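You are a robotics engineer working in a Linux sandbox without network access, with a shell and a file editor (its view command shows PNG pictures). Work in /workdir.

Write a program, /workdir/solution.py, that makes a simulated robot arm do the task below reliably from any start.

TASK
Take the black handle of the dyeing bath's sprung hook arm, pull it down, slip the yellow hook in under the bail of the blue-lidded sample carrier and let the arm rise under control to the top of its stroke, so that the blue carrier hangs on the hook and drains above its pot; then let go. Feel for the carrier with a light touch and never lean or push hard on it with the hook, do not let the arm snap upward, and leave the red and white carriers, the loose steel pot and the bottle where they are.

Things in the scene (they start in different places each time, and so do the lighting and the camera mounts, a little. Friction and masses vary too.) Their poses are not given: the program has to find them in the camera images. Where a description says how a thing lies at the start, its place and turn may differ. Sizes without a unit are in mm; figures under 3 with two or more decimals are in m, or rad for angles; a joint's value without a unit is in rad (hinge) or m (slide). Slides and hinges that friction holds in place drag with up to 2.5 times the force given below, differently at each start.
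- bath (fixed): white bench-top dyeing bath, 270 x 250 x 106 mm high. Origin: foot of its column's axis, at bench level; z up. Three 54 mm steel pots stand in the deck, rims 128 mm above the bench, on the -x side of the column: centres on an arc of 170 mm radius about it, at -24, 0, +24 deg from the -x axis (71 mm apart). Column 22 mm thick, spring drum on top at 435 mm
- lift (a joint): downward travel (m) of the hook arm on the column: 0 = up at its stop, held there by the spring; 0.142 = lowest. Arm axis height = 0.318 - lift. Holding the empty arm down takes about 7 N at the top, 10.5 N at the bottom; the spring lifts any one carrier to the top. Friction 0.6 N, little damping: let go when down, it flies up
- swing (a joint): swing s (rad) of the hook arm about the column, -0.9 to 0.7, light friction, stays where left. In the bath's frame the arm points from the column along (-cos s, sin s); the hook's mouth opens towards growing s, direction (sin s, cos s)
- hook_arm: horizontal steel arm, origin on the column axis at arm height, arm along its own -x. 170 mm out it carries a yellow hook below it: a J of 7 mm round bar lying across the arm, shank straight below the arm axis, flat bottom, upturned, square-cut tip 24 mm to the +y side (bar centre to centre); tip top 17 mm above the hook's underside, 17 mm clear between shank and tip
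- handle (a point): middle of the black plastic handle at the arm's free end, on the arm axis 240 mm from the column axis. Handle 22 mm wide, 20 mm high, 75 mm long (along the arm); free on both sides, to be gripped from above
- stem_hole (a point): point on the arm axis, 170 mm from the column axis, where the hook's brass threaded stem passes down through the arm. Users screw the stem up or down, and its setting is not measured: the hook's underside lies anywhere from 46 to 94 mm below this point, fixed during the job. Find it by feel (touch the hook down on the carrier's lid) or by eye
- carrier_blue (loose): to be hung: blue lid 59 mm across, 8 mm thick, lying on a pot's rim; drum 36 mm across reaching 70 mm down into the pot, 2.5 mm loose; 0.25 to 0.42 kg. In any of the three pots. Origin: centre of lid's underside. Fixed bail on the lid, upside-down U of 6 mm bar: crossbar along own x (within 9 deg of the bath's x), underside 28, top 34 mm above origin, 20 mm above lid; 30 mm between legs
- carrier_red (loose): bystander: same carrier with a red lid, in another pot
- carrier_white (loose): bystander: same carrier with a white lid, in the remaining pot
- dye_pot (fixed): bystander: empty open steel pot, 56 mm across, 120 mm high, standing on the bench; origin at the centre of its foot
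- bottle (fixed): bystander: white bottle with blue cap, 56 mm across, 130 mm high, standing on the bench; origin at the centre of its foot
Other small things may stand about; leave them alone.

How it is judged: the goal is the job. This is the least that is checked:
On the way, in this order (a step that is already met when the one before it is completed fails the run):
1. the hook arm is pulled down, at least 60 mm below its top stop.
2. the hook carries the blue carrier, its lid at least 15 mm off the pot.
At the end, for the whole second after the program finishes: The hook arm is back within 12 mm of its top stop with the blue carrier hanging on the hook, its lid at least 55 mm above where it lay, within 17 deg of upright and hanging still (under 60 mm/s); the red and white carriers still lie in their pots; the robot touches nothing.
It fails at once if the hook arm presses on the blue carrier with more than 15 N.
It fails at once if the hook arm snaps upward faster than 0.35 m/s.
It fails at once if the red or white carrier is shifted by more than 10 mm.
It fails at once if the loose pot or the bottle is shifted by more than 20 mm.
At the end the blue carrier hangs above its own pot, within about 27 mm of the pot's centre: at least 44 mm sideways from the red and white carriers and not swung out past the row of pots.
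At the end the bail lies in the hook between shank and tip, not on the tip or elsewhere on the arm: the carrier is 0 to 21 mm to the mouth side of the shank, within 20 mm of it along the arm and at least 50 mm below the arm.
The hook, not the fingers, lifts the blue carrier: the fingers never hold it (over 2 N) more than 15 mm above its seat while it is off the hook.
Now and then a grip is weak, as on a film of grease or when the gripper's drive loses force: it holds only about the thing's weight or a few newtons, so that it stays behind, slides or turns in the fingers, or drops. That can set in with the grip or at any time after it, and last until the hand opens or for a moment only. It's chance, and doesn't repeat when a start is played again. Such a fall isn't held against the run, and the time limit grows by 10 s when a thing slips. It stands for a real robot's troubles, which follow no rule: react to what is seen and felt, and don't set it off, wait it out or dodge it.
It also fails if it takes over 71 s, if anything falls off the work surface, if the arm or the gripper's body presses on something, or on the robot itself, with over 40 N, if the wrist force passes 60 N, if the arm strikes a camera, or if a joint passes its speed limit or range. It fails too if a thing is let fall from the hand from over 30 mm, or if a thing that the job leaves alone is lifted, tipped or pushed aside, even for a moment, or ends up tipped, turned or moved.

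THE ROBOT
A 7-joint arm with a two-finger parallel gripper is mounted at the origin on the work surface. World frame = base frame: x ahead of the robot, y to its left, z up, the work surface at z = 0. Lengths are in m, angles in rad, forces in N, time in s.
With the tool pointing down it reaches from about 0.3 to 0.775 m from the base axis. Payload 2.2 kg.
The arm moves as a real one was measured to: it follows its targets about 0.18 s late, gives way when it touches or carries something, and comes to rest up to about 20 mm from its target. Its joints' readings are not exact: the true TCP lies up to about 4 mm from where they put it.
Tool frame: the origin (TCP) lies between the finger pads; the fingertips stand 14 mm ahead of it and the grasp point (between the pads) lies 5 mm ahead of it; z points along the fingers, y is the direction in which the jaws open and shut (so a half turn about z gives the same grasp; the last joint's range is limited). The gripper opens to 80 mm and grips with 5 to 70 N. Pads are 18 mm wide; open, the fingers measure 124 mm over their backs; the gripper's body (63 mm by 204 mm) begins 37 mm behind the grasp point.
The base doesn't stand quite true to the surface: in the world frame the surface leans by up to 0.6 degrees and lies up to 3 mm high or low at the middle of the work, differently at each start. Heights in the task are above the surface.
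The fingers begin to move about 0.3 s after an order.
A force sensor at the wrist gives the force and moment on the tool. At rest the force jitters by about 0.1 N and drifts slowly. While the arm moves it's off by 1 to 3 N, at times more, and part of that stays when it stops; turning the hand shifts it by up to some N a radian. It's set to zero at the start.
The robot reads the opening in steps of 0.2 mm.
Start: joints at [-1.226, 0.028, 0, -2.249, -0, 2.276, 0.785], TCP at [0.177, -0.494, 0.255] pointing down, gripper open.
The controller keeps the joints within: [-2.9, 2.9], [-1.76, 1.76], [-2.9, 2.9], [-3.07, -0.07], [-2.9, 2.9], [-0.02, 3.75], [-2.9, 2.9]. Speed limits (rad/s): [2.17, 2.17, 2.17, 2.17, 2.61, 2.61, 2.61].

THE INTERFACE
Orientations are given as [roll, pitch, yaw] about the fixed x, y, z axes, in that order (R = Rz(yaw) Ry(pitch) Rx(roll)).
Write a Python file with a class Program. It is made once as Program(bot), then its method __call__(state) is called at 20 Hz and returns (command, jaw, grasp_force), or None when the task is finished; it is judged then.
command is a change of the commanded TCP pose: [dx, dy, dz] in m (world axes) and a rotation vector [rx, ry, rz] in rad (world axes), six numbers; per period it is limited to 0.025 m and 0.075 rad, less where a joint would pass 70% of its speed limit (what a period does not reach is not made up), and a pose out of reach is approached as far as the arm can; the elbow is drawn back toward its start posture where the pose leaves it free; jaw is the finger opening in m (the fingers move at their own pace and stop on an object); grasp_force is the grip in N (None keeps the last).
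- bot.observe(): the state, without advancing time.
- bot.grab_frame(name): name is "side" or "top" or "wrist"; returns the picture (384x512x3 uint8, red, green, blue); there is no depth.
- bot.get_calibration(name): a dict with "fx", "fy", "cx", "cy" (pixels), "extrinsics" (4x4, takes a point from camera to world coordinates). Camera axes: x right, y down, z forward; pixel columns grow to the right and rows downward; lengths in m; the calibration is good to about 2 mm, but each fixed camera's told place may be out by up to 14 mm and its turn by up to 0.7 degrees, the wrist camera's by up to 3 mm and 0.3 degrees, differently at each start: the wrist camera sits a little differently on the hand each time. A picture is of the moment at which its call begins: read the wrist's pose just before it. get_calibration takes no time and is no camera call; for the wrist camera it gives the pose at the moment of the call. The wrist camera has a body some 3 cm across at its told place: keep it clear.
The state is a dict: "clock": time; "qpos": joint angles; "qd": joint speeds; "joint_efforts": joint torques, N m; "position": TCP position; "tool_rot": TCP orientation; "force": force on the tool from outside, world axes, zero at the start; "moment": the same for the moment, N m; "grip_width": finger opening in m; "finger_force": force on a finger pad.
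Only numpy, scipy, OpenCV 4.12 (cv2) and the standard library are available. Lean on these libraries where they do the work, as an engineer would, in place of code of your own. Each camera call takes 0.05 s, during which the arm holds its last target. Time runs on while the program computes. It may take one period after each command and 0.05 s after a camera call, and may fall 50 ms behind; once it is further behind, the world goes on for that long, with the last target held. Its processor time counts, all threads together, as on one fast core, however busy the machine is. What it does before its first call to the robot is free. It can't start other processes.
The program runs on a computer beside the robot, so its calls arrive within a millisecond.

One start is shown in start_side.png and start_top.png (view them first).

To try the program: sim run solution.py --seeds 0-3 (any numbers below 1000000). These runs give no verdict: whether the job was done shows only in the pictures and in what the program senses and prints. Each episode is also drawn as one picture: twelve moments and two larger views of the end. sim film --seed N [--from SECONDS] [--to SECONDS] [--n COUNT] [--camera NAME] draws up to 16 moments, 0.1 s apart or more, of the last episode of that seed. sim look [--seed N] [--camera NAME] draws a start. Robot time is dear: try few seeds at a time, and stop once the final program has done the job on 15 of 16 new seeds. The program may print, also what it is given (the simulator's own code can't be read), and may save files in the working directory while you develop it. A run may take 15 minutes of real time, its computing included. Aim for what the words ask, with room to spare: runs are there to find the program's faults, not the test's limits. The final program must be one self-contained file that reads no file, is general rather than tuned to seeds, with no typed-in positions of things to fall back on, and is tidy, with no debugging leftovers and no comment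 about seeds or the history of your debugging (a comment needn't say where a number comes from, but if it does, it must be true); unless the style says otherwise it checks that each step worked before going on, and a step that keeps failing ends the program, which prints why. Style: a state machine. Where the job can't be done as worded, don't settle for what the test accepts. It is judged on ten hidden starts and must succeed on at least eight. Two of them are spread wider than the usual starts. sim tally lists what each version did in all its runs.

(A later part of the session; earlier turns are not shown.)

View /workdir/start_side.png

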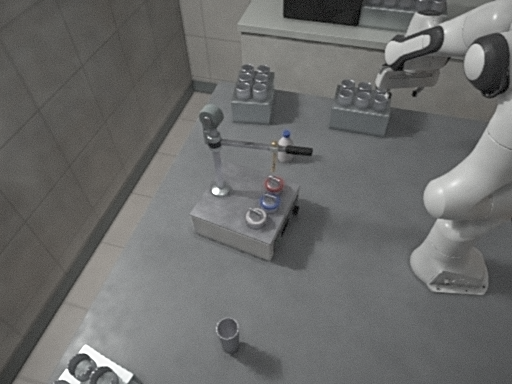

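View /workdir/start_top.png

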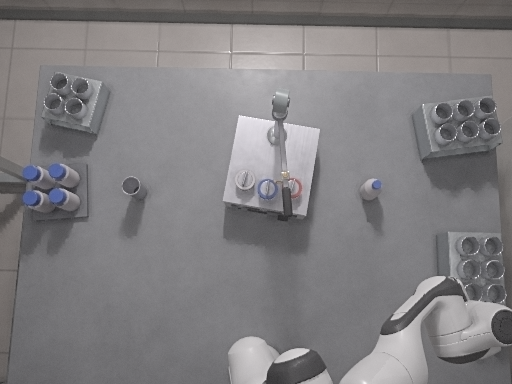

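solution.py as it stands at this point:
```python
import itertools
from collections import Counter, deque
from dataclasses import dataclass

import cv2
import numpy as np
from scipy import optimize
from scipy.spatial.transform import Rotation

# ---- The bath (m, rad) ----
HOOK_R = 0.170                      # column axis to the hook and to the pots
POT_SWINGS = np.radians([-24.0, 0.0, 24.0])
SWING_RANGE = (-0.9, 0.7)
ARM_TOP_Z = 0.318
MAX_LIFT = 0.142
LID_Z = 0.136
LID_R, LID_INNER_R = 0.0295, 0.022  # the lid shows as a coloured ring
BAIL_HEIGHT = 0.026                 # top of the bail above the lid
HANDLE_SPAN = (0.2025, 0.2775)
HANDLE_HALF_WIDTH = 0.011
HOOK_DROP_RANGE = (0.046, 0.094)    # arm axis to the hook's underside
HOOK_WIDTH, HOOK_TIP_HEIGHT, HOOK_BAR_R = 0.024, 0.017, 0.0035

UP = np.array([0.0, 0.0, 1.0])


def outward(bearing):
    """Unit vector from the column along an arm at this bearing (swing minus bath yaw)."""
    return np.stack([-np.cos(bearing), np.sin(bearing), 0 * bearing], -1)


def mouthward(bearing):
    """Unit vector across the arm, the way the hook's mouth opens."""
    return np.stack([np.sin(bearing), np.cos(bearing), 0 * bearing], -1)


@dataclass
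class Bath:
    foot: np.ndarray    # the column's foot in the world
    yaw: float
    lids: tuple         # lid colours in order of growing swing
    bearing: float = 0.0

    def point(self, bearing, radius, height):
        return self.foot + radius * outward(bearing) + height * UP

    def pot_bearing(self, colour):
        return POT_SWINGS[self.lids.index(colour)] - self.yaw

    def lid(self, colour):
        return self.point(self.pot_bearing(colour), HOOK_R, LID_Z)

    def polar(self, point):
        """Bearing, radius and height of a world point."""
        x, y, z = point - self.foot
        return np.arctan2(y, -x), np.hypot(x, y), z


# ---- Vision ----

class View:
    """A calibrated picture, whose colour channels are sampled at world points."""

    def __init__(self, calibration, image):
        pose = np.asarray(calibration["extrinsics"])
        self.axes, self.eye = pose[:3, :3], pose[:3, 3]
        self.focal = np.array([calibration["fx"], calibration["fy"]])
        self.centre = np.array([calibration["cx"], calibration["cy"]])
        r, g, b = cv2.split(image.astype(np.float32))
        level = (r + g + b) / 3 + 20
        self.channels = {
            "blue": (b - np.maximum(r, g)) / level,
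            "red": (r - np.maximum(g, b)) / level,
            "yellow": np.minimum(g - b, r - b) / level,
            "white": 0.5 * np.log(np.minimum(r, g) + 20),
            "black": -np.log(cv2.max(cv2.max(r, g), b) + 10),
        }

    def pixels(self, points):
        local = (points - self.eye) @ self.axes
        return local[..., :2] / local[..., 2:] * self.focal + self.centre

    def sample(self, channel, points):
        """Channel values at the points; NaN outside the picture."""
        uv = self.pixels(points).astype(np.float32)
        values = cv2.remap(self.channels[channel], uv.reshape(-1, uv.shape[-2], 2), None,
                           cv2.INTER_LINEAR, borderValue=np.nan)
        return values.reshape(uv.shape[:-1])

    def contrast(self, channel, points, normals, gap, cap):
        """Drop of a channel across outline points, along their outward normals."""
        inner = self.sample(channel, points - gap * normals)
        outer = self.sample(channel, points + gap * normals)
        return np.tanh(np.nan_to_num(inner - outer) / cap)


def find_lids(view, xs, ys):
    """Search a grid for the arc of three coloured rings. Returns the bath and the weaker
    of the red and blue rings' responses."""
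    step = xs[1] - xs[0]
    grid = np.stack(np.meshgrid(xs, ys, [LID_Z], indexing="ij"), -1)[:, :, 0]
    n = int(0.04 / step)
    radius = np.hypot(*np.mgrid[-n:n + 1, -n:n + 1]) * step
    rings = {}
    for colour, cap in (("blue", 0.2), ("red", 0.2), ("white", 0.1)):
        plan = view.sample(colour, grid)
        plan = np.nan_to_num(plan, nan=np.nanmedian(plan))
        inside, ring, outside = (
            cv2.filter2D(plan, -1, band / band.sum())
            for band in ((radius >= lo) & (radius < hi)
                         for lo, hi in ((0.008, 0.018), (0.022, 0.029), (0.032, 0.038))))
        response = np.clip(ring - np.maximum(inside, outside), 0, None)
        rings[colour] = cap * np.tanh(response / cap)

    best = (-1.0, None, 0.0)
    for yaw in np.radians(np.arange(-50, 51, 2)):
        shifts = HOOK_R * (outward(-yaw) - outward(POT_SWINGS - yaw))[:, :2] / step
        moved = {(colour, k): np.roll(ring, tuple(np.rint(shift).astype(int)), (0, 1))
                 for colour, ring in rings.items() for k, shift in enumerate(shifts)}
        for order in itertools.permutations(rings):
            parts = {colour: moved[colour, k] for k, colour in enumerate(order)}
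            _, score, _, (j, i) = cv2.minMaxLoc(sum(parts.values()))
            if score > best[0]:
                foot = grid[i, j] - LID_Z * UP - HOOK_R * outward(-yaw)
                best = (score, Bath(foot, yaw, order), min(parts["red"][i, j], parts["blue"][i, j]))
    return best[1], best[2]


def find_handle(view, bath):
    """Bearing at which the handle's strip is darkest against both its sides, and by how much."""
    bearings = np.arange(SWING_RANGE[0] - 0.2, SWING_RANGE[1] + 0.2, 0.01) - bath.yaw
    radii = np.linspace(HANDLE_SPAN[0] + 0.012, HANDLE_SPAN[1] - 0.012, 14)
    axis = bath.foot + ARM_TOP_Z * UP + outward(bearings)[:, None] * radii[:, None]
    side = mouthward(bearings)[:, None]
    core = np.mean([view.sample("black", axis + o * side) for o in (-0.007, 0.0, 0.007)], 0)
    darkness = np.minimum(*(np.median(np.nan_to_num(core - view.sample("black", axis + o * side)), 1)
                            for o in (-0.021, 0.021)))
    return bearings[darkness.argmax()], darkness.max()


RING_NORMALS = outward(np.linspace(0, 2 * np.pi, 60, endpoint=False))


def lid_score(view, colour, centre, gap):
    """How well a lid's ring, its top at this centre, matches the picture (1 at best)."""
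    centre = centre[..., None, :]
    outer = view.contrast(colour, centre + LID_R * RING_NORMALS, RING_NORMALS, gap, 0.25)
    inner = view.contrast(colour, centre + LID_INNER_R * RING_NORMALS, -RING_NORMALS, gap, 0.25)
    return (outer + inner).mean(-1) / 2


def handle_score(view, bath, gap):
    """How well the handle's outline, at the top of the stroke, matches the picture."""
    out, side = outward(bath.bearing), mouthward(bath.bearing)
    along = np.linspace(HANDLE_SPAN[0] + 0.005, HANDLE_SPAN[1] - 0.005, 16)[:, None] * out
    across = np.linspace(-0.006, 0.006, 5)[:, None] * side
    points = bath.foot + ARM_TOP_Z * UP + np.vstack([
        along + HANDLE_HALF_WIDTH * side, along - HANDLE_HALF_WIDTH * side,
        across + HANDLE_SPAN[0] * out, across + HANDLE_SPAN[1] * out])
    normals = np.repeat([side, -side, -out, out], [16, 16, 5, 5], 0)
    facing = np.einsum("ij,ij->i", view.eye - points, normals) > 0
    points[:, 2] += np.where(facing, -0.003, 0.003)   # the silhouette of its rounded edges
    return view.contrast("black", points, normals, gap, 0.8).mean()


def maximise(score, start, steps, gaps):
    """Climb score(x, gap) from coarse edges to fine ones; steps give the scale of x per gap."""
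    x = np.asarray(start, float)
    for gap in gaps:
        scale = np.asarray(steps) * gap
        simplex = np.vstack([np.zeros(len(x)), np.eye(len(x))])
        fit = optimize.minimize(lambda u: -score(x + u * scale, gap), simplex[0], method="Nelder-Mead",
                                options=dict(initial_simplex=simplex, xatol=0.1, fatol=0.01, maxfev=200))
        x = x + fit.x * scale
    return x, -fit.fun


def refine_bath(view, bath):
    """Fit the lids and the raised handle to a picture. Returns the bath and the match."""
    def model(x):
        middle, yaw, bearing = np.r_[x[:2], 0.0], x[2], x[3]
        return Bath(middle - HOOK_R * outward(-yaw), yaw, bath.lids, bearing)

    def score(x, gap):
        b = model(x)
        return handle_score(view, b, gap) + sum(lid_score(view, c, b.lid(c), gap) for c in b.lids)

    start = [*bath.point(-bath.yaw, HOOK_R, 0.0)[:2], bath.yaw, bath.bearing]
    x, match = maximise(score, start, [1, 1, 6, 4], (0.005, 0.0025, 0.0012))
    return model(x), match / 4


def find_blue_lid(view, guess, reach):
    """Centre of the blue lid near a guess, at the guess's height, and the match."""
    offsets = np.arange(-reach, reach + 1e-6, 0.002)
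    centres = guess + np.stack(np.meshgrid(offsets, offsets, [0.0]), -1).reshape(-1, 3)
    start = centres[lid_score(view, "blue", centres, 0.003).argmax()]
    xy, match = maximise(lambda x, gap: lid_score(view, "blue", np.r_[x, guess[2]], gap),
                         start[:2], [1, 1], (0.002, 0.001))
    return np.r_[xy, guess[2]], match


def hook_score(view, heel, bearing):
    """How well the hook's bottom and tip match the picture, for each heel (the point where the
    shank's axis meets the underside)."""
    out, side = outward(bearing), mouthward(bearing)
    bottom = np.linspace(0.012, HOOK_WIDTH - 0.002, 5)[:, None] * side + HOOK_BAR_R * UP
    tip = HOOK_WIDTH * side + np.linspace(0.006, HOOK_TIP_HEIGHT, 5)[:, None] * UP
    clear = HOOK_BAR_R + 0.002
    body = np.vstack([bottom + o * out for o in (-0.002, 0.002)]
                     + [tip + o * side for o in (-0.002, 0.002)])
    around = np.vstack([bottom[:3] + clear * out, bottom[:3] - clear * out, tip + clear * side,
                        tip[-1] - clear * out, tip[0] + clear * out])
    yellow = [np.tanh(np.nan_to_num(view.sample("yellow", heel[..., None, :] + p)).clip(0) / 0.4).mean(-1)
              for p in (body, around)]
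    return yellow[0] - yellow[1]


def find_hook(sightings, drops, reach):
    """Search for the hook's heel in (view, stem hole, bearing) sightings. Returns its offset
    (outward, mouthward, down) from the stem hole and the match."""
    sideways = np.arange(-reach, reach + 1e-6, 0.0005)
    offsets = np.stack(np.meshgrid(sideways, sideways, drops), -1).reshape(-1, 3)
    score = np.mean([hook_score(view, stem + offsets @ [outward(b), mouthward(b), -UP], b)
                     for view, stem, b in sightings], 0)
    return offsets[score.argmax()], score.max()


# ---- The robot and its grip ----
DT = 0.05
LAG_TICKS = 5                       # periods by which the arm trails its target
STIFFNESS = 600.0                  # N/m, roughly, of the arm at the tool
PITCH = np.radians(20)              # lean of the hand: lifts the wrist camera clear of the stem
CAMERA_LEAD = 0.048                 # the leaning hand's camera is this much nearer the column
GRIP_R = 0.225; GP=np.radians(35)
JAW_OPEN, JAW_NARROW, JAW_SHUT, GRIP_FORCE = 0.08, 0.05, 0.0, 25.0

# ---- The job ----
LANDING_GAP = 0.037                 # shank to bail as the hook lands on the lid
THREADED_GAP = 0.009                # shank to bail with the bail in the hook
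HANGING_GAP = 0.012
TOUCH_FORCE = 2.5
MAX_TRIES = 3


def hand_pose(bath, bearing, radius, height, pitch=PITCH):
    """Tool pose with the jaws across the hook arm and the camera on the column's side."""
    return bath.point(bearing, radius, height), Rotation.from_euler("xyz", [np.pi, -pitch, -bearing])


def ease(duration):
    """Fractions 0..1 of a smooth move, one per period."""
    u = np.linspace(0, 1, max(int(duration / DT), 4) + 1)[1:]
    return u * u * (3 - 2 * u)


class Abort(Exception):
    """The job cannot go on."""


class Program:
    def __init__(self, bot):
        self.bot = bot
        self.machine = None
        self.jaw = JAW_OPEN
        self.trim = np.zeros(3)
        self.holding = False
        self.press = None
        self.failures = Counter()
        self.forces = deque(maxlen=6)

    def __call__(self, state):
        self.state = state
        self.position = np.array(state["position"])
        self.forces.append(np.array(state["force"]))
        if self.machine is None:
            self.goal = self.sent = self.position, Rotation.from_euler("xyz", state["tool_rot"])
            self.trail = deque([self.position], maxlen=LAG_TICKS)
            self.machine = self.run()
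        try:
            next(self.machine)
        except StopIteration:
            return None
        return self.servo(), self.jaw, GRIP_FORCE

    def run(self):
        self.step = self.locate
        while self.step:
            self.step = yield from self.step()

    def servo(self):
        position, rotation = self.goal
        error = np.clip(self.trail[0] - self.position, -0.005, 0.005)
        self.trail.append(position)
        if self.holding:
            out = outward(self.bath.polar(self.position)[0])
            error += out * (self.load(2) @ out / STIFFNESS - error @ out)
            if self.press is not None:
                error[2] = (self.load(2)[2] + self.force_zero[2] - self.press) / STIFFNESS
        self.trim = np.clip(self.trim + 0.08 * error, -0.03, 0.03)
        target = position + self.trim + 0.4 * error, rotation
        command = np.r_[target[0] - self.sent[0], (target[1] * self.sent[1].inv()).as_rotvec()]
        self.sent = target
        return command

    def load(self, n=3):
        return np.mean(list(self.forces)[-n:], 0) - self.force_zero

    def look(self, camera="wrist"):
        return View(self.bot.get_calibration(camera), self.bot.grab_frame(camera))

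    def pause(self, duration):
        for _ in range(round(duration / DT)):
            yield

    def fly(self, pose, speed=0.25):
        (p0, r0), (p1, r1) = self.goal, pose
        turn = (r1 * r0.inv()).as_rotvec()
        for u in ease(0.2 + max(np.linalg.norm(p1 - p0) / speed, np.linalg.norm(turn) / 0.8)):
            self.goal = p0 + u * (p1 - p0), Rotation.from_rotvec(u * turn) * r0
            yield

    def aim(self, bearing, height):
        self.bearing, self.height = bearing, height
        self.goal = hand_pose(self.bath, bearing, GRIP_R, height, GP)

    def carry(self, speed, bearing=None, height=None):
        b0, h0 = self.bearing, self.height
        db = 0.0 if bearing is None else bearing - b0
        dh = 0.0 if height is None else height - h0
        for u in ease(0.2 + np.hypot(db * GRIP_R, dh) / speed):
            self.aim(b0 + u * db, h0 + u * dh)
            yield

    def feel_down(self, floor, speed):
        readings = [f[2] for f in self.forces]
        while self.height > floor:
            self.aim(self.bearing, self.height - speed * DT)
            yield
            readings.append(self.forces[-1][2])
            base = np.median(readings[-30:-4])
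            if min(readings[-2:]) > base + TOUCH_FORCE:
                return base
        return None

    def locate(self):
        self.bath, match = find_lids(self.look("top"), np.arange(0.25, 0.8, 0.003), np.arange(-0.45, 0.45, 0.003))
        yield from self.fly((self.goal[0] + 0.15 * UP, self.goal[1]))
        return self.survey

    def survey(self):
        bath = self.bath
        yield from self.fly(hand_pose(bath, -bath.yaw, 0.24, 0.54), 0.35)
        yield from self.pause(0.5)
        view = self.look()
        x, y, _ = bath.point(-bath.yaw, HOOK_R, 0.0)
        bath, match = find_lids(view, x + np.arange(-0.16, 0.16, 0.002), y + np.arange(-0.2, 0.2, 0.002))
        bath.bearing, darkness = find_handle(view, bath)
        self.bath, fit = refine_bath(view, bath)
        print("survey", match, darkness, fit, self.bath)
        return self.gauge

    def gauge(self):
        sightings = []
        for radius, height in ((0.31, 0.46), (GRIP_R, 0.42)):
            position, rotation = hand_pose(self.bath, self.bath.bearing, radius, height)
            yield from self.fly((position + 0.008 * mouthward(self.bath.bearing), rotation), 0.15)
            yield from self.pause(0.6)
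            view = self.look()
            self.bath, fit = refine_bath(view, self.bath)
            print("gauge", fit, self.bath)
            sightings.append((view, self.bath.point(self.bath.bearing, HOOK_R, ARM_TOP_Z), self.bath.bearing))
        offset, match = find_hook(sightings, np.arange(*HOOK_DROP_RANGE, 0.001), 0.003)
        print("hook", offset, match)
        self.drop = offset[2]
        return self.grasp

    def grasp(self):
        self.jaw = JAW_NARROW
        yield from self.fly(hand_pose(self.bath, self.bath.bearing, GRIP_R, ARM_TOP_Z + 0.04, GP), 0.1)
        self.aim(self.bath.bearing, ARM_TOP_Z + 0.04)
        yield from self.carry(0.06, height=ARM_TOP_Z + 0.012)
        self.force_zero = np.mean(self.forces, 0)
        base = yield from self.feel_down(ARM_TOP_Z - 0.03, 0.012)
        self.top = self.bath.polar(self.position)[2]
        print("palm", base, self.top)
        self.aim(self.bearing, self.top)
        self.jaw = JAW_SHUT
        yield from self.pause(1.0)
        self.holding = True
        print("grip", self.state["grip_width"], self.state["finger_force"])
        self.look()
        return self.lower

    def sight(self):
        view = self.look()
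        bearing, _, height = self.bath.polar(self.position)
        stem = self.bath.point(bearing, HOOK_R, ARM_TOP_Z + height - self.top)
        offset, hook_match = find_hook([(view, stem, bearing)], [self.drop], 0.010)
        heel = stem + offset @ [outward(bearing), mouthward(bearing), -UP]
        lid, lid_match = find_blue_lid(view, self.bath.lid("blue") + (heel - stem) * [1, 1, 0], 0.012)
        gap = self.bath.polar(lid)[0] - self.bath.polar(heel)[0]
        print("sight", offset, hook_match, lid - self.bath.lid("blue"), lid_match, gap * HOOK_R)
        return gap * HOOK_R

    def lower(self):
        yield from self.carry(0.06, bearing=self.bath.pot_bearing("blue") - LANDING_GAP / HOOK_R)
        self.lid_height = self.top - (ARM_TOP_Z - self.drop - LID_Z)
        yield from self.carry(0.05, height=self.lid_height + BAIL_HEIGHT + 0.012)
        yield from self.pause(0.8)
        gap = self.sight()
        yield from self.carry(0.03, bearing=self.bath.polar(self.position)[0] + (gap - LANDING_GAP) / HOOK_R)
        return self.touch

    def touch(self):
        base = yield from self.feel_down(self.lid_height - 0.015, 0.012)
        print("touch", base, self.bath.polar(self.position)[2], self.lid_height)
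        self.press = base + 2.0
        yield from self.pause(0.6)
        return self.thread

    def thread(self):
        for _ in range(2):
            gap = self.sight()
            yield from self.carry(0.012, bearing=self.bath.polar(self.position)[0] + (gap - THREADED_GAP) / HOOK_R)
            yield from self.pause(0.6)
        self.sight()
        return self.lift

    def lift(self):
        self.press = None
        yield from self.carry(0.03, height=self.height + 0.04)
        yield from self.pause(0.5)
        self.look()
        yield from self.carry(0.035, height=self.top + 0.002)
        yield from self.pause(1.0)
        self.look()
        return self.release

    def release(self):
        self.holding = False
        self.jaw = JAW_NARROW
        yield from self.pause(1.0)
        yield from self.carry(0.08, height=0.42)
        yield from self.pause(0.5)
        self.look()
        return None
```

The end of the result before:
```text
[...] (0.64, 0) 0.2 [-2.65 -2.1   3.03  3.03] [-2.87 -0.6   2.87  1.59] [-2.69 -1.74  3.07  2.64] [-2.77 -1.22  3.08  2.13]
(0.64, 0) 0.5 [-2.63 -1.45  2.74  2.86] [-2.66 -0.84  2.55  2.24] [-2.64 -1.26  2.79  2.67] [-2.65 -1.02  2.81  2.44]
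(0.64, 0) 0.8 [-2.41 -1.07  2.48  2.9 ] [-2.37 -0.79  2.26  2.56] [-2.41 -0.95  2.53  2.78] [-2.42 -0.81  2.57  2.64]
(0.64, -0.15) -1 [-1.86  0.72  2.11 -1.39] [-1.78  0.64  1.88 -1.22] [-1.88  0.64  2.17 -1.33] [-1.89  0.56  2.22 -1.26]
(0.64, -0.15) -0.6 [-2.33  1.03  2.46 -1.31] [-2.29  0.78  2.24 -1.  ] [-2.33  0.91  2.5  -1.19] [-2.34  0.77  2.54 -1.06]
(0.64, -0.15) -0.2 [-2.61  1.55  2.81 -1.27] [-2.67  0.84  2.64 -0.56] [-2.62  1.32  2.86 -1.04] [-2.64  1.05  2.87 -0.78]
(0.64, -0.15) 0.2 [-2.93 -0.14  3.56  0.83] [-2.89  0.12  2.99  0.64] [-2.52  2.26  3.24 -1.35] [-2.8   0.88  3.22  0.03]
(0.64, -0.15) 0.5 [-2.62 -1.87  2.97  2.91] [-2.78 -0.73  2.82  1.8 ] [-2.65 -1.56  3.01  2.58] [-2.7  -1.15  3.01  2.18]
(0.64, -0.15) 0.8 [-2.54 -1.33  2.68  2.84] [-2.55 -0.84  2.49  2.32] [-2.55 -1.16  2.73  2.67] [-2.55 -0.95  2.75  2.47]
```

```bash
cd /workdir; python3 - <<'E'
s=open('vis.py').read()
s='''"""Hang the blue sample carrier on the dyeing bath's sprung hook arm.

The top camera finds the bath roughly; the wrist camera measures the lids, the handle and
the hook. The hand leans so that, with the pads on the handle's sides, the palm rests on its
top: the spring cannot throw the arm up even if the grip weakens. The hook is set down on
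the lid by feel, slid under the bail at a light regulated force and checked by eye.

Each state is a generator that yields once per control period and returns the next state.
"""
'''+s
s=s.replace("MAX_LIFT = 0.142\n","").replace("BAIL_HEIGHT = 0.026                 # top of the bail above the lid","BAIL_UNDERSIDE, BAIL_TOP = 0.020, 0.026     # above the lid")
i=s.index("def find_lids"); j=s.index("    step = xs[1]")
s=s[:i]+'''def find_lids(view, xs, ys):
    """Search a grid for the arc of three coloured rings. Returns the best bath for each order of
    the colours in which the red and blue rings both show, likeliest first."""
'''+s[j:]
i=s.index("    best = (-1.0"); j=s.index("def find_handle")
s=s[:i]+'''    best = {}
    for yaw in np.radians(np.arange(-40, 41, 2)):
        shifts = HOOK_R * (outward(-yaw) - outward(POT_SWINGS - yaw))[:, :2] / step
        moved = {(colour, k): np.roll(ring, tuple(np.rint(shift).astype(int)), (0, 1))
                 for colour, ring in rings.items() for k, shift in enumerate(shifts)}
        for order in itertools.permutations(rings):
            parts = {colour: moved[colour, k] for k, colour in enumerate(order)}
            _, score, _, (j, i) = cv2.minMaxLoc(sum(parts.values()))
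            shows = min(parts["red"][i, j], parts["blue"][i, j]) > MIN_RING_RESPONSE
            if shows and score > best.get(order, (0.0,))[0]:
                foot = grid[i, j] - LID_Z * UP - HOOK_R * outward(-yaw)
                best[order] = score, Bath(foot, yaw, order)
    return [bath for _, bath in sorted(best.values(), key=lambda entry: -entry[0])]


'''+s[j:]
s=s.replace("darkest against both its sides, and by how much.","darkest against both its sides.").replace("return bearings[darkness.argmax()], darkness.max()","return bearings[darkness.argmax()]")
s=s.replace("# ---- Vision ----\n","# ---- Vision ----\nMIN_RING_RESPONSE = 0.02\nMIN_MATCH = 0.25                    # outline and colour matches run from 0 to 1\n\n")
s=s.replace("""    start = [*bath.point(-bath.yaw, HOOK_R, 0.0)[:2], bath.yaw, bath.bearing]""","""    start = [*bath.point(-bath.yaw, HOOK_R, 0.0)[:2], bath.yaw, find_handle(view, bath)]""")
open('vis.py','w').write(s)
E
cat > ctl.py <<'E'


# ---- The robot and its grip ----
DT = 0.05
LAG_TICKS = 5                       # periods by which the arm trails its target
STIFFNESS = 600.0                   # N/m at the tool, roughly
LOOK_PITCH = np.radians(20)         # lean of the hand at which its camera looks straight down
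GRIP_PITCH = np.radians(32)         # lean at which the pads and the palm both meet the handle
GRIP_R = 0.225                      # column axis to the TCP on the handle
CLEAR_Z = 0.42                      # TCP height well above the handle and the hook's stem
JAW_OPEN, JAW_NARROW, JAW_SHUT = 0.08, 0.05, 0.0
GRIP_FORCE = 25.0

# ---- The job; a gap is the distance from the hook's shank to the bail, centre to centre ----
LANDING_GAP, LANDING_GAPS = 0.038, (0.032, 0.045)       # hook on the lid, tip beside the bail
THREADED_GAP, THREADED_GAPS = 0.011, (0.006, 0.0135)    # bail between shank and tip
HANGING_GAPS = (0.002, 0.020)
HOVER = BAIL_TOP + 0.014            # hook above the lid while it may still be over a bail
TRIAL_LIFT = 0.050                  # lifts the carrier but leaves its drum in the pot
DROP_TOLERANCE = 0.016              # between the hook's depth by eye and by feel
FEEL_SPEED = 0.012
TOUCH_FORCE, FIRM_FORCE = 2.5, 5.0  # rises in force that count as a touch
SLIDE_FORCE = 2.0                   # on the lid while threading
BLOCKED_FORCE = 7.5                 # sideways while threading
OVERLOAD_FORCE = 30.0
MAX_TRIES = 3
LAST_RETRY_TIME = 56.0              # s; later than this there is only time to put things safe


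def hand_pose(bath, bearing, radius, height, pitch):
    """Tool pose with the jaws across the hook arm and the camera on the column's side."""
    rotation = Rotation.from_euler("xyz", [np.pi, -pitch, -bearing])
    return bath.point(bearing, radius, height), rotation


def ease(duration):
    """Fractions of a smooth move, one per period, ending at 1."""
    u = np.linspace(0, 1, round(duration / DT) + 1)[1:]
    return u * u * (3 - 2 * u)


def within(value, limits):
    return value is not None and limits[0] <= value <= limits[1]


class Program:
    def __init__(self, bot):
        self.bot = bot
        self.machine = self.run()
        self.step = self.locate
        self.failures = Counter()
        self.forces = deque(maxlen=6)
        self.force_zero = np.zeros(3)
        self.goal = self.sent = None            # wanted and commanded tool poses
        self.trail = deque(maxlen=LAG_TICKS)    # recent goal positions
        self.trim = np.zeros(3)                 # offset that makes up for load and friction
        self.jaw = JAW_OPEN
        self.holding = False
        self.press = None                       # vertical load to hold, in place of a height
        self.bath = None
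        self.bearing = self.height = None       # the goal, in the bath's polar frame
        self.top = None                         # TCP height with the arm at its top stop
        self.drop = None                        # arm axis to the hook's underside

    def __call__(self, state):
        self.state = state
        self.position = np.array(state["position"])
        self.forces.append(np.array(state["force"]))
        if self.goal is None:
            self.goal = self.sent = self.position, Rotation.from_euler("xyz", state["tool_rot"])
            self.trail.append(self.position)
        try:
            next(self.machine)
        except StopIteration:
            return None
        return self.servo(), self.jaw, GRIP_FORCE

    def run(self):
        while self.step:
            self.step = yield from self.step()

    def retry(self, state, reason):
        """Count a failure of the present state; go on at `state`, or give up if it keeps failing."""
        name = self.step.__name__
        self.failures[name] += 1
        if self.failures[name] < MAX_TRIES and self.state["clock"] < LAST_RETRY_TIME:
            print(f"{name}: {reason}; trying again")
            return state
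        print(f"Giving up, {name} failed: {reason}")
        return self.give_up

    # ---- Sensing ----

    def look(self, camera="wrist"):
        return View(self.bot.get_calibration(camera), self.bot.grab_frame(camera))

    def load(self):
        """Force on the hand since it was last free above the handle."""
        return (self.forces[-1] + self.forces[-2]) / 2 - self.force_zero

    def tcp(self):
        """Measured bearing and height of the TCP."""
        bearing, _, height = self.bath.polar(self.position)
        return bearing, height

    def grip_is_firm(self):
        return (abs(self.state["grip_width"] - 2 * HANDLE_HALF_WIDTH) < 0.004
                and self.state["finger_force"] > GRIP_FORCE / 2)

    def lid_height(self):
        """TCP height at which the hook rests on a lid."""
        return self.top - (ARM_TOP_Z - self.drop - LID_Z)

    def sight(self):
        """Measure the gap from the hook and the blue lid in one picture, so that the errors of
        the camera's pose cancel. Returns it (None if unseen) and whether the carrier hangs."""
        bearing, height = self.tcp()
        lift = self.top - height if self.holding else 0.0
        view = self.look()
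        stem = self.bath.point(bearing, HOOK_R, ARM_TOP_Z - lift)
        (out, side, _), hook_match = find_hook([(view, stem, bearing)], [self.drop], 0.014)
        shift = out * outward(bearing) + side * mouthward(bearing)
        heel = stem + shift - self.drop * UP
        lid, match = find_blue_lid(view, self.bath.lid("blue") + shift, 0.012)
        hanging = False
        if heel[2] > LID_Z + HOVER + 0.005:
            on_hook = heel + HOOK_WIDTH / 2 * mouthward(bearing) + (2 * HOOK_BAR_R - BAIL_UNDERSIDE) * UP
            hung_lid, hung_match = find_blue_lid(view, on_hook, 0.016)
            if hung_match > match:
                lid, match, hanging = hung_lid, hung_match, True
        print("sight", shift, hook_match, match, hanging, HOOK_R * (self.bath.polar(lid)[0] - self.bath.polar(heel)[0])) #DBG
        if min(hook_match, match) < MIN_MATCH:
            return None, False
        return HOOK_R * (self.bath.polar(lid)[0] - self.bath.polar(heel)[0]), hanging

    # ---- Motion ----

    def servo(self):
        """Command that takes the soft arm to the goal. With the handle in hand it yields along
        the hook arm, and vertically it holds a force while the hook slides on the lid."""
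        position, rotation = self.goal
        error = np.clip(self.trail[0] - self.position, -0.005, 0.005)
        self.trail.append(position)
        if self.holding:
            out = outward(self.tcp()[0])
            error += out * (self.load() @ out / STIFFNESS - error @ out)
            if self.press is not None:
                error[2] = (self.load()[2] - self.press) / STIFFNESS
        self.trim = np.clip(self.trim + 0.08 * error, -0.03, 0.03)
        target = position + self.trim + 0.4 * error, rotation
        command = np.r_[target[0] - self.sent[0], (target[1] * self.sent[1].inv()).as_rotvec()]
        self.sent = target
        return command

    def pause(self, duration):
        for _ in range(round(duration / DT)):
            yield

    def fly(self, pose, speed):
        """Move the empty hand straight to a pose."""
        (p0, r0), (p1, r1) = self.goal, pose
        turn = (r1 * r0.inv()).as_rotvec()
        for u in ease(0.2 + max(np.linalg.norm(p1 - p0) / speed, np.linalg.norm(turn) / 0.8)):
            self.goal = p0 + u * (p1 - p0), Rotation.from_rotvec(u * turn) * r0
            yield

    def aim(self, bearing, height):
        self.bearing, self.height = bearing, height
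        self.goal = hand_pose(self.bath, bearing, GRIP_R, height, GRIP_PITCH)

    def carry(self, speed, bearing=None, height=None):
        """Move the way the handle can: about the column and along it. Stops short on overload."""
        b0, h0 = self.bearing, self.height
        db = 0.0 if bearing is None else bearing - b0
        dh = 0.0 if height is None else height - h0
        for u in ease(0.2 + np.hypot(db * GRIP_R, dh) / speed):
            self.aim(b0 + u * db, h0 + u * dh)
            yield
            if dh <= 0 and np.linalg.norm(self.load()) > OVERLOAD_FORCE:
                return

    def bearing_for(self, wanted_gap, gap):
        return self.tcp()[0] + (gap - wanted_gap) / HOOK_R

    def feel_down(self, ceiling, floor):
        """Sink until something is felt. Returns the vertical load just before, or None if the
        touch did not come between the two heights."""
        loads, heights = [self.load()[2]] * 5, [self.tcp()[1]] * 5
        while heights[-1] > floor and self.height > floor - 0.01:
            self.aim(self.bearing, self.height - FEEL_SPEED * DT)
            yield
            loads.append(self.load()[2])
            heights.append(self.tcp()[1])
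            before = np.median(loads[-30:-4])
            stalled = heights[-4] - heights[-1] < 0.6 * FEEL_SPEED * 3 * DT
            expected = heights[-1] < ceiling
            if loads[-1] - before > (TOUCH_FORCE if stalled and expected else FIRM_FORCE):
                return before if expected else None
        return None

    def stop_pressing(self):
        """Go back from holding a force to holding the present height, without a jolt."""
        height = self.tcp()[1]
        self.trim[2] += self.height - height
        self.aim(self.bearing, height)
        self.trail.extend([self.goal[0]] * LAG_TICKS)
        self.press = None

    def raise_arm(self):
        """Let the arm rise to its stop. Returns whether it got there."""
        yield from self.carry(0.035, height=self.top + 0.001)
        for _ in range(round(2.0 / DT)):
            yield
            if self.tcp()[1] > self.top - 0.003:
                yield from self.pause(0.4)
                return True
        return False

    def let_go(self, height):
        self.holding = False
        self.jaw = JAW_NARROW
        yield from self.pause(0.8)
        yield from self.carry(0.08, height=height)

    # ---- States ----

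    def locate(self):
        """Find the row of pots roughly, with the top camera."""
        yield
        baths = find_lids(self.look("top"), np.arange(0.25, 0.8, 0.003), np.arange(-0.45, 0.45, 0.003))
        if not baths:
            return self.retry(self.locate, "no row of carriers in the top picture")
        self.bath = baths[0]
        yield from self.fly((np.r_[self.goal[0][:2], CLEAR_Z], self.goal[1]), 0.25)
        return self.survey

    def survey(self):
        """From high above, settle the order of the lids and find the handle."""
        yield from self.fly(hand_pose(self.bath, -self.bath.yaw, 0.24, 0.54, LOOK_PITCH), 0.35)
        yield from self.pause(0.5)
        view = self.look()
        x, y, _ = self.bath.point(-self.bath.yaw, HOOK_R, 0.0)
        baths = find_lids(view, x + np.arange(-0.16, 0.16, 0.002), y + np.arange(-0.22, 0.22, 0.002))
        if not baths:
            return self.retry(self.locate, "no row of carriers below the wrist camera")
        print("survey", [(refine_bath(view, b)[1], b.lids) for b in baths[:2]]) #DBG
        self.bath, match = max((refine_bath(view, bath) for bath in baths[:2]), key=lambda fit: fit[1])
        if match < MIN_MATCH:
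            return self.retry(self.survey, "the lids and the handle do not fit the bath")
        return self.gauge

    def gauge(self):
        """Two closer looks along the arm: they refine the bath and show how low the hook hangs."""
        sightings = []
        for radius, height in ((0.31, 0.46), (GRIP_R, CLEAR_Z)):
            position, rotation = hand_pose(self.bath, self.bath.bearing, radius, height, LOOK_PITCH)
            yield from self.fly((position + 0.008 * mouthward(self.bath.bearing), rotation), 0.15)
            yield from self.pause(0.6)
            view = self.look()
            bath, match = refine_bath(view, self.bath)
            print("gauge", match, bath) #DBG
            if match < MIN_MATCH:
                return self.retry(self.survey, "the close view does not fit the bath")
            self.bath = bath
            sightings.append((view, bath.point(bath.bearing, HOOK_R, ARM_TOP_Z), bath.bearing))
        (_, _, self.drop), match = find_hook(sightings, np.linspace(*HOOK_DROP_RANGE, 49), 0.003)
        print("hook", self.drop, match) #DBG
        if match < MIN_MATCH:
            return self.retry(self.survey, "the hook is not seen below the arm")
        self.jaw = JAW_NARROW
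        self.bearing, self.height = bath.bearing, ARM_TOP_Z + 0.04
        yield from self.fly(hand_pose(bath, self.bearing, GRIP_R, self.height, GRIP_PITCH), 0.1)
        return self.grasp

    def grasp(self):
        """Straddle the handle, sink until the palm feels it, and close the fingers on it."""
        yield from self.carry(0.05, height=ARM_TOP_Z + 0.012)
        yield from self.pause(0.2)
        self.force_zero = np.mean(self.forces, 0)
        if (yield from self.feel_down(ARM_TOP_Z + 0.008, ARM_TOP_Z - 0.03)) is None:
            yield from self.let_go(CLEAR_Z)
            return self.retry(self.survey, "the handle was not felt where it was seen")
        self.top = self.tcp()[1]
        self.aim(self.bearing, self.top)
        self.jaw = JAW_SHUT
        yield from self.pause(1.0)
        print("grip", self.top, self.state["grip_width"], self.state["finger_force"]) #DBG
        if not self.grip_is_firm():
            yield from self.let_go(self.top + 0.02)
            return self.retry(self.grasp, "no firm grip on the handle")
        self.holding = True
        return self.lower

    def lower(self):
        """Swing the hook beside the blue bail, pull it down to just above and aim it by eye."""
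        hover = self.lid_height() + HOVER
        if self.height < hover:
            yield from self.carry(0.04, height=hover)
            yield from self.pause(0.4)
        yield from self.carry(0.06, bearing=self.bath.pot_bearing("blue") - LANDING_GAP / HOOK_R)
        if not self.grip_is_firm():
            return self.retry(self.regrip, "the grip has weakened")
        yield from self.carry(0.05, height=hover)
        yield from self.pause(0.7)
        if not self.grip_is_firm():
            return self.retry(self.regrip, "the grip has weakened")
        gap, _ = self.sight()
        if gap is None or abs(self.tcp()[1] - hover) > 0.012:
            return self.retry(self.restart, "the hook has not come down beside the blue lid")
        yield from self.carry(0.03, bearing=self.bearing_for(LANDING_GAP, gap))
        return self.touch

    def touch(self):
        """Set the hook down on the lid and keep it there with a light force."""
        expected = self.lid_height()
        before = yield from self.feel_down(expected + DROP_TOLERANCE, expected - DROP_TOLERANCE)
        print("touch", before, self.tcp()[1] - expected) #DBG
        if before is None:
            return self.retry(self.lower, "the lid was not felt where it was seen")
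        self.drop += self.tcp()[1] - expected
        self.press = before + SLIDE_FORCE
        self.trim[2] += 0.002       # takes back the push still on its way through the lag
        yield from self.pause(0.5)
        if not self.grip_is_firm():
            self.stop_pressing()
            return self.retry(self.regrip, "the grip has weakened")
        gap, _ = self.sight()
        if not within(gap, LANDING_GAPS):
            self.stop_pressing()
            return self.retry(self.lower, "the hook did not land beside the bail")
        return self.thread

    def thread(self):
        """Slide the hook over the lid until the bail is seen between shank and tip."""
        side = mouthward(self.bearing)
        free = self.load() @ side
        gap, _ = self.sight()
        for _ in range(MAX_TRIES):
            if gap is None:
                break
            blocked = False
            for _ in itertools.chain(self.carry(0.012, bearing=self.bearing_for(THREADED_GAP, gap)),
                                     self.pause(0.5)):
                yield
                blocked = free - self.load() @ side > BLOCKED_FORCE
                if blocked:
                    self.aim(self.tcp()[0], self.height)
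                    break
            gap, _ = self.sight()
            if within(gap, THREADED_GAPS):
                self.stop_pressing()
                return self.lift
            if blocked:
                break
        yield from self.back_out()
        return self.retry(self.lower, "the hook did not get under the bail")

    def back_out(self):
        yield from self.carry(0.02, bearing=self.bath.pot_bearing("blue") - LANDING_GAP / HOOK_R)
        yield from self.pause(0.4)
        self.stop_pressing()

    def lift(self):
        """Let the arm rise a little and see that the carrier comes along, seated in the hook."""
        yield from self.carry(0.03, height=self.lid_height() + TRIAL_LIFT + 0.005)
        yield from self.pause(0.4)
        gap, hanging = self.sight()
        if hanging and within(gap, HANGING_GAPS):
            return self.rise
        if hanging or gap is None:
            return self.retry(self.set_down, "the bail is not seen to lie in the hook")
        return self.retry(self.lower, "the carrier stayed in its pot")

    def set_down(self):
        """Put the carrier back on its pot, so as to thread it afresh."""
        expected = self.lid_height()
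        yield from self.carry(0.02, height=expected + 0.008)
        yield from self.pause(0.6)
        before = yield from self.feel_down(expected + 0.005, expected - 0.006)
        if before is None:
            return self.retry(self.lift, "the hook did not get back onto the lid")
        self.press = before + SLIDE_FORCE
        yield from self.pause(0.5)
        return self.thread

    def rise(self):
        if not (yield from self.raise_arm()):
            return self.retry(self.rise, "the arm has not reached its top stop")
        return self.release

    def release(self):
        """Let go, withdraw and confirm that the carrier hangs."""
        yield from self.let_go(CLEAR_Z)
        yield from self.pause(0.6)
        gap, hanging = self.sight()
        if hanging and within(gap, HANGING_GAPS):
            print("The blue carrier hangs on the hook.")
            return None
        if gap is not None and not hanging:
            return self.retry(self.survey, "the carrier is back in its pot")
        return self.retry(self.release, "the carrier is not seen to hang in the hook")

    def regrip(self):
        """Take the arm back to its stop, where it is safe to open the hand, and grip afresh."""
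        if not (yield from self.raise_arm()):
            return self.retry(self.regrip, "the arm has not reached its top stop")
        yield from self.let_go(self.top + 0.02)
        return self.grasp

    def restart(self):
        """Put the arm back at its stop and measure everything again."""
        if not (yield from self.raise_arm()):
            return self.retry(self.restart, "the arm has not reached its top stop")
        yield from self.let_go(CLEAR_Z)
        return self.survey

    def give_up(self):
        """End safely: the handle is let go only with the arm at its stop."""
        if self.holding and (yield from self.raise_arm()):
            yield from self.let_go(CLEAR_Z)
        return None
E
cat > build.sh <<'E'
cat vis.py ctl.py | grep -v '#DBG' > solution.py; cat vis.py ctl.py wrap.py > dev.py
E
cat > summ.py <<'E'
import pickle,sys,cv2,numpy as np,glob,os
from scipy.spatial.transform import Rotation as Rot
np.set_printoptions(precision=2,suppress=True,linewidth=200)
fs=sorted(glob.glob('logs/*'),key=os.path.getmtime)[-int(sys.argv[1]):]; rows=[]
for f in fs:
    log,pics=pickle.load(open(f,'rb')); G=lambda k,tags=None:np.array([l[k] for l in log if tags is None or l['tag'] in tags])
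    q=G('qpos'); H=('lower','touch','thread','lift','rise')
    re=max([np.degrees((Rot.from_euler('xyz',l['tool_rot'])*Rot.from_quat(l['rot']).inv()).magnitude()) for l in log if l['tag'] in H[1:]] or [0])
    ft=G('force',('touch',)); fh=G('force',('thread',))
    s=''
    if len(fh):
        base=np.median(ft[-40:-20,2]); s='lid N touch %.1f thread %.1f..%.1f zspan %.1f'%(ft[-20:,2].max()-base,fh[:,2].min()-base,fh[:,2].max()-base,np.ptp(G('position',('thread',))[:,2])*1e3)
    w=G('grip_width',H); ff=G('finger_force',H)
    print(f[5:13],'T %.1f'%log[-1]['clock'],'q4 %.2f q5 %.2f q6 %.2f q7 %.2f..%.2f'%(q[:,3].min(),abs(q[:,4]).max(),q[:,5].max(),q[:,6].min(),q[:,6].max()),'roterr %.1f'%re,s,'w %.1f..%.1f ff %.1f'%(w.min()*1e3,w.max()*1e3,ff.min()) if len(w) else '')
    P=[p for p in pics if p[4]=='thread'][-1:]+[p for p in pics if p[4]=='lift'][-1:]+pics[-1:]
    while len(P)<3: P.append(pics[-1])
    rows.append(np.hstack([cv2.putText(p[2][40:300,130:400,::-1].copy(),'%s %s'%(f[5:13],p[4]),(5,20),0,.5,(0,255,0),1) for p in P]))
if len(rows)%2: rows.append(rows[0]*0)
cv2.imwrite('a.png',np.vstack([np.hstack(rows[i:i+2]) for i in range(0,len(rows),2)]))
E
sh build.sh; for s in 145 154 100; do sim run dev.py --seeds $s; done; python3 summ.py 3
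```

View /workdir/a.png

```text
seed 145: ran (31.14 s, 0.39 s of it while the program computed)
  peaks (forces smoothed over 0.04 s; joint_speed as a share of its limit): {'wrist_N': 27.27, 'joint_speed': 0.66}
  printed:
    log 29609236
    survey [(np.float64(0.4898640215396881), ('white', 'blue', 'red')), (np.float64(0.4848240613937378), ('blue', 'red', 'white'))]
    gauge 0.5433840155601501 Bath(foot=array([ 0.63  , -0.1186,  0.    ]), yaw=np.float64(-0.2064096770202671), lids=('white', 'blue', 'red'), bearing=np.float64(-0.08814882064255847))
    gauge 0.5698845386505127 Bath(foot=array([ 0.6344, -0.1102,  0.    ]), yaw=np.float64(-0.185594433746714), lids=('white', 'blue', 'red'), bearing=np.float64(-0.10208362555068645))
    hook 0.069 0.5626065
    grip 0.3039000254617692 0.021564999999999997 25.020491654256602
    sight [0.0009 0.002  0.    ] 0.6594059 0.7527867555618286 False 0.04443194622596945
    touch 10.165413740523107 0.01126563068403813
    sight [0.004  0.0045 0.    ] 0.6566189 0.7294589877128601 False 0.03615711818130773
    sight [0.004  0.0045 0.    ] 0.65432084 0.7304198145866394 False 0.0362311248599859
    sight [0.0027 0.0041 0.    ] 0.5204977 0.44553202390670776 False 0.011855751378566095
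    sight [0.0004 0.003  0.    ] 0.60496247 0.43760547041893005 True 0.01122747033467944
    sight [-0.0024  0.0009  0.    ] 0.51827717 0.36176958680152893 True 0.010749528773138289
    The blue carrier hangs on the hook.
seed 145 drawn, picture: /workdir/pics/film_20_145.png
1 run
seed 154: ran (31.82 s, 0.23 s of it while the program computed)
  peaks (forces smoothed over 0.04 s; joint_speed as a share of its limit): {'wrist_N': 13.58, 'joint_speed': 0.47}
  printed:
    log 30265472
    survey [(np.float64(0.5095624327659607), ('red', 'white', 'blue'))]
    gauge 0.6001616716384888 Bath(foot=array([0.6423, 0.0692, 0.    ]), yaw=np.float64(-0.22119844598601385), lids=('red', 'white', 'blue'), bearing=np.float64(0.34943818494133677))
    gauge 0.6319724917411804 Bath(foot=array([0.6419, 0.075 , 0.    ]), yaw=np.float64(-0.21681306256724292), lids=('red', 'white', 'blue'), bearing=np.float64(0.3444071564360819))
    hook 0.08499999999999999 0.5789806
    grip 0.30351340447339076 0.021564999999999997 25.000037848949432
    sight [-0.0041  0.0068  0.    ] 0.67167574 0.7333114743232727 False 0.034522465235148174
    touch 9.812041473830316 0.0002983912340947248
    sight [-0.0047  0.0069  0.    ] 0.6743547 0.7470902800559998 False 0.03746289511364891
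    sight [-0.0047  0.0069  0.    ] 0.67835236 0.7470428347587585 False 0.03747446513938652
    sight [-0.0036  0.0075  0.    ] 0.5184295 0.4294493794441223 False 0.011814192344748328
    sight [-0.0033  0.0069  0.    ] 0.63815165 0.38573941588401794 True 0.008986578104255533
    sight [0.0001 0.0029 0.    ] 0.5641375 0.3706061542034149 True 0.009667394563488422
    The blue carrier hangs on the hook.
seed 154 drawn, picture: /workdir/pics/film_21_154.png
1 run
seed 100: stopped at 19.35 s: the arm or the gripper's body pressed on something with over 40 N (gripper body/arm wrist3 on hook_arm c2) (19.35 s, 0.43 s of it while the program computed)
  peaks (forces smoothed over 0.04 s; joint_speed as a share of its limit): {'wrist_N': 18.75, 'joint_speed': 0.43}
  printed:
    log 30947899
    survey [(np.float64(0.5129543542861938), ('red', 'blue', 'white')), (np.float64(0.40830206871032715), ('white', 'red', 'blue'))]
    gauge 0.5388983488082886 Bath(foot=array([0.6479, 0.0074, 0.    ]), yaw=np.float64(-0.314856426393246), lids=('red', 'blue', 'white'), bearing=np.float64(0.32292380206306043))
    gauge 0.6104141473770142 Bath(foot=array([0.6486, 0.0138, 0.    ]), yaw=np.float64(-0.3111436274968382), lids=('red', 'blue', 'white'), bearing=np.float64(0.3176483654671208))
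    hook 0.08 0.54314744
    grip 0.30392411821911763 0.021564999999999997 25.029610097408295
    sight [-0.0031  0.0043  0.    ] 0.63460064 0.7297912836074829 False 0.0406201506564938
    touch 9.94786517886958 0.00295052114951333
seed 100 drawn, picture: /workdir/pics/film_22_100.png
1 run
24624485 T 33.7 q4 -2.77 q5 1.39 q6 2.81 q7 -1.27..0.79 roterr 2.0 lid N touch 4.0 thread 1.7..6.3 zspan 0.7 w 21.8..21.8 ff 24.9
29609236 T 29.8 q4 -2.93 q5 1.03 q6 3.44 q7 -0.09..0.79 roterr 3.1 lid N touch 15.6 thread -2.8..13.7 zspan 6.9 w 21.6..21.6 ff 24.8
30265472 T 30.5 q4 -2.68 q5 1.18 q6 2.75 q7 0.74..2.69 roterr 2.9 lid N touch 4.2 thread 1.6..3.0 zspan 0.6 w 21.6..21.6 ff 24.9
```

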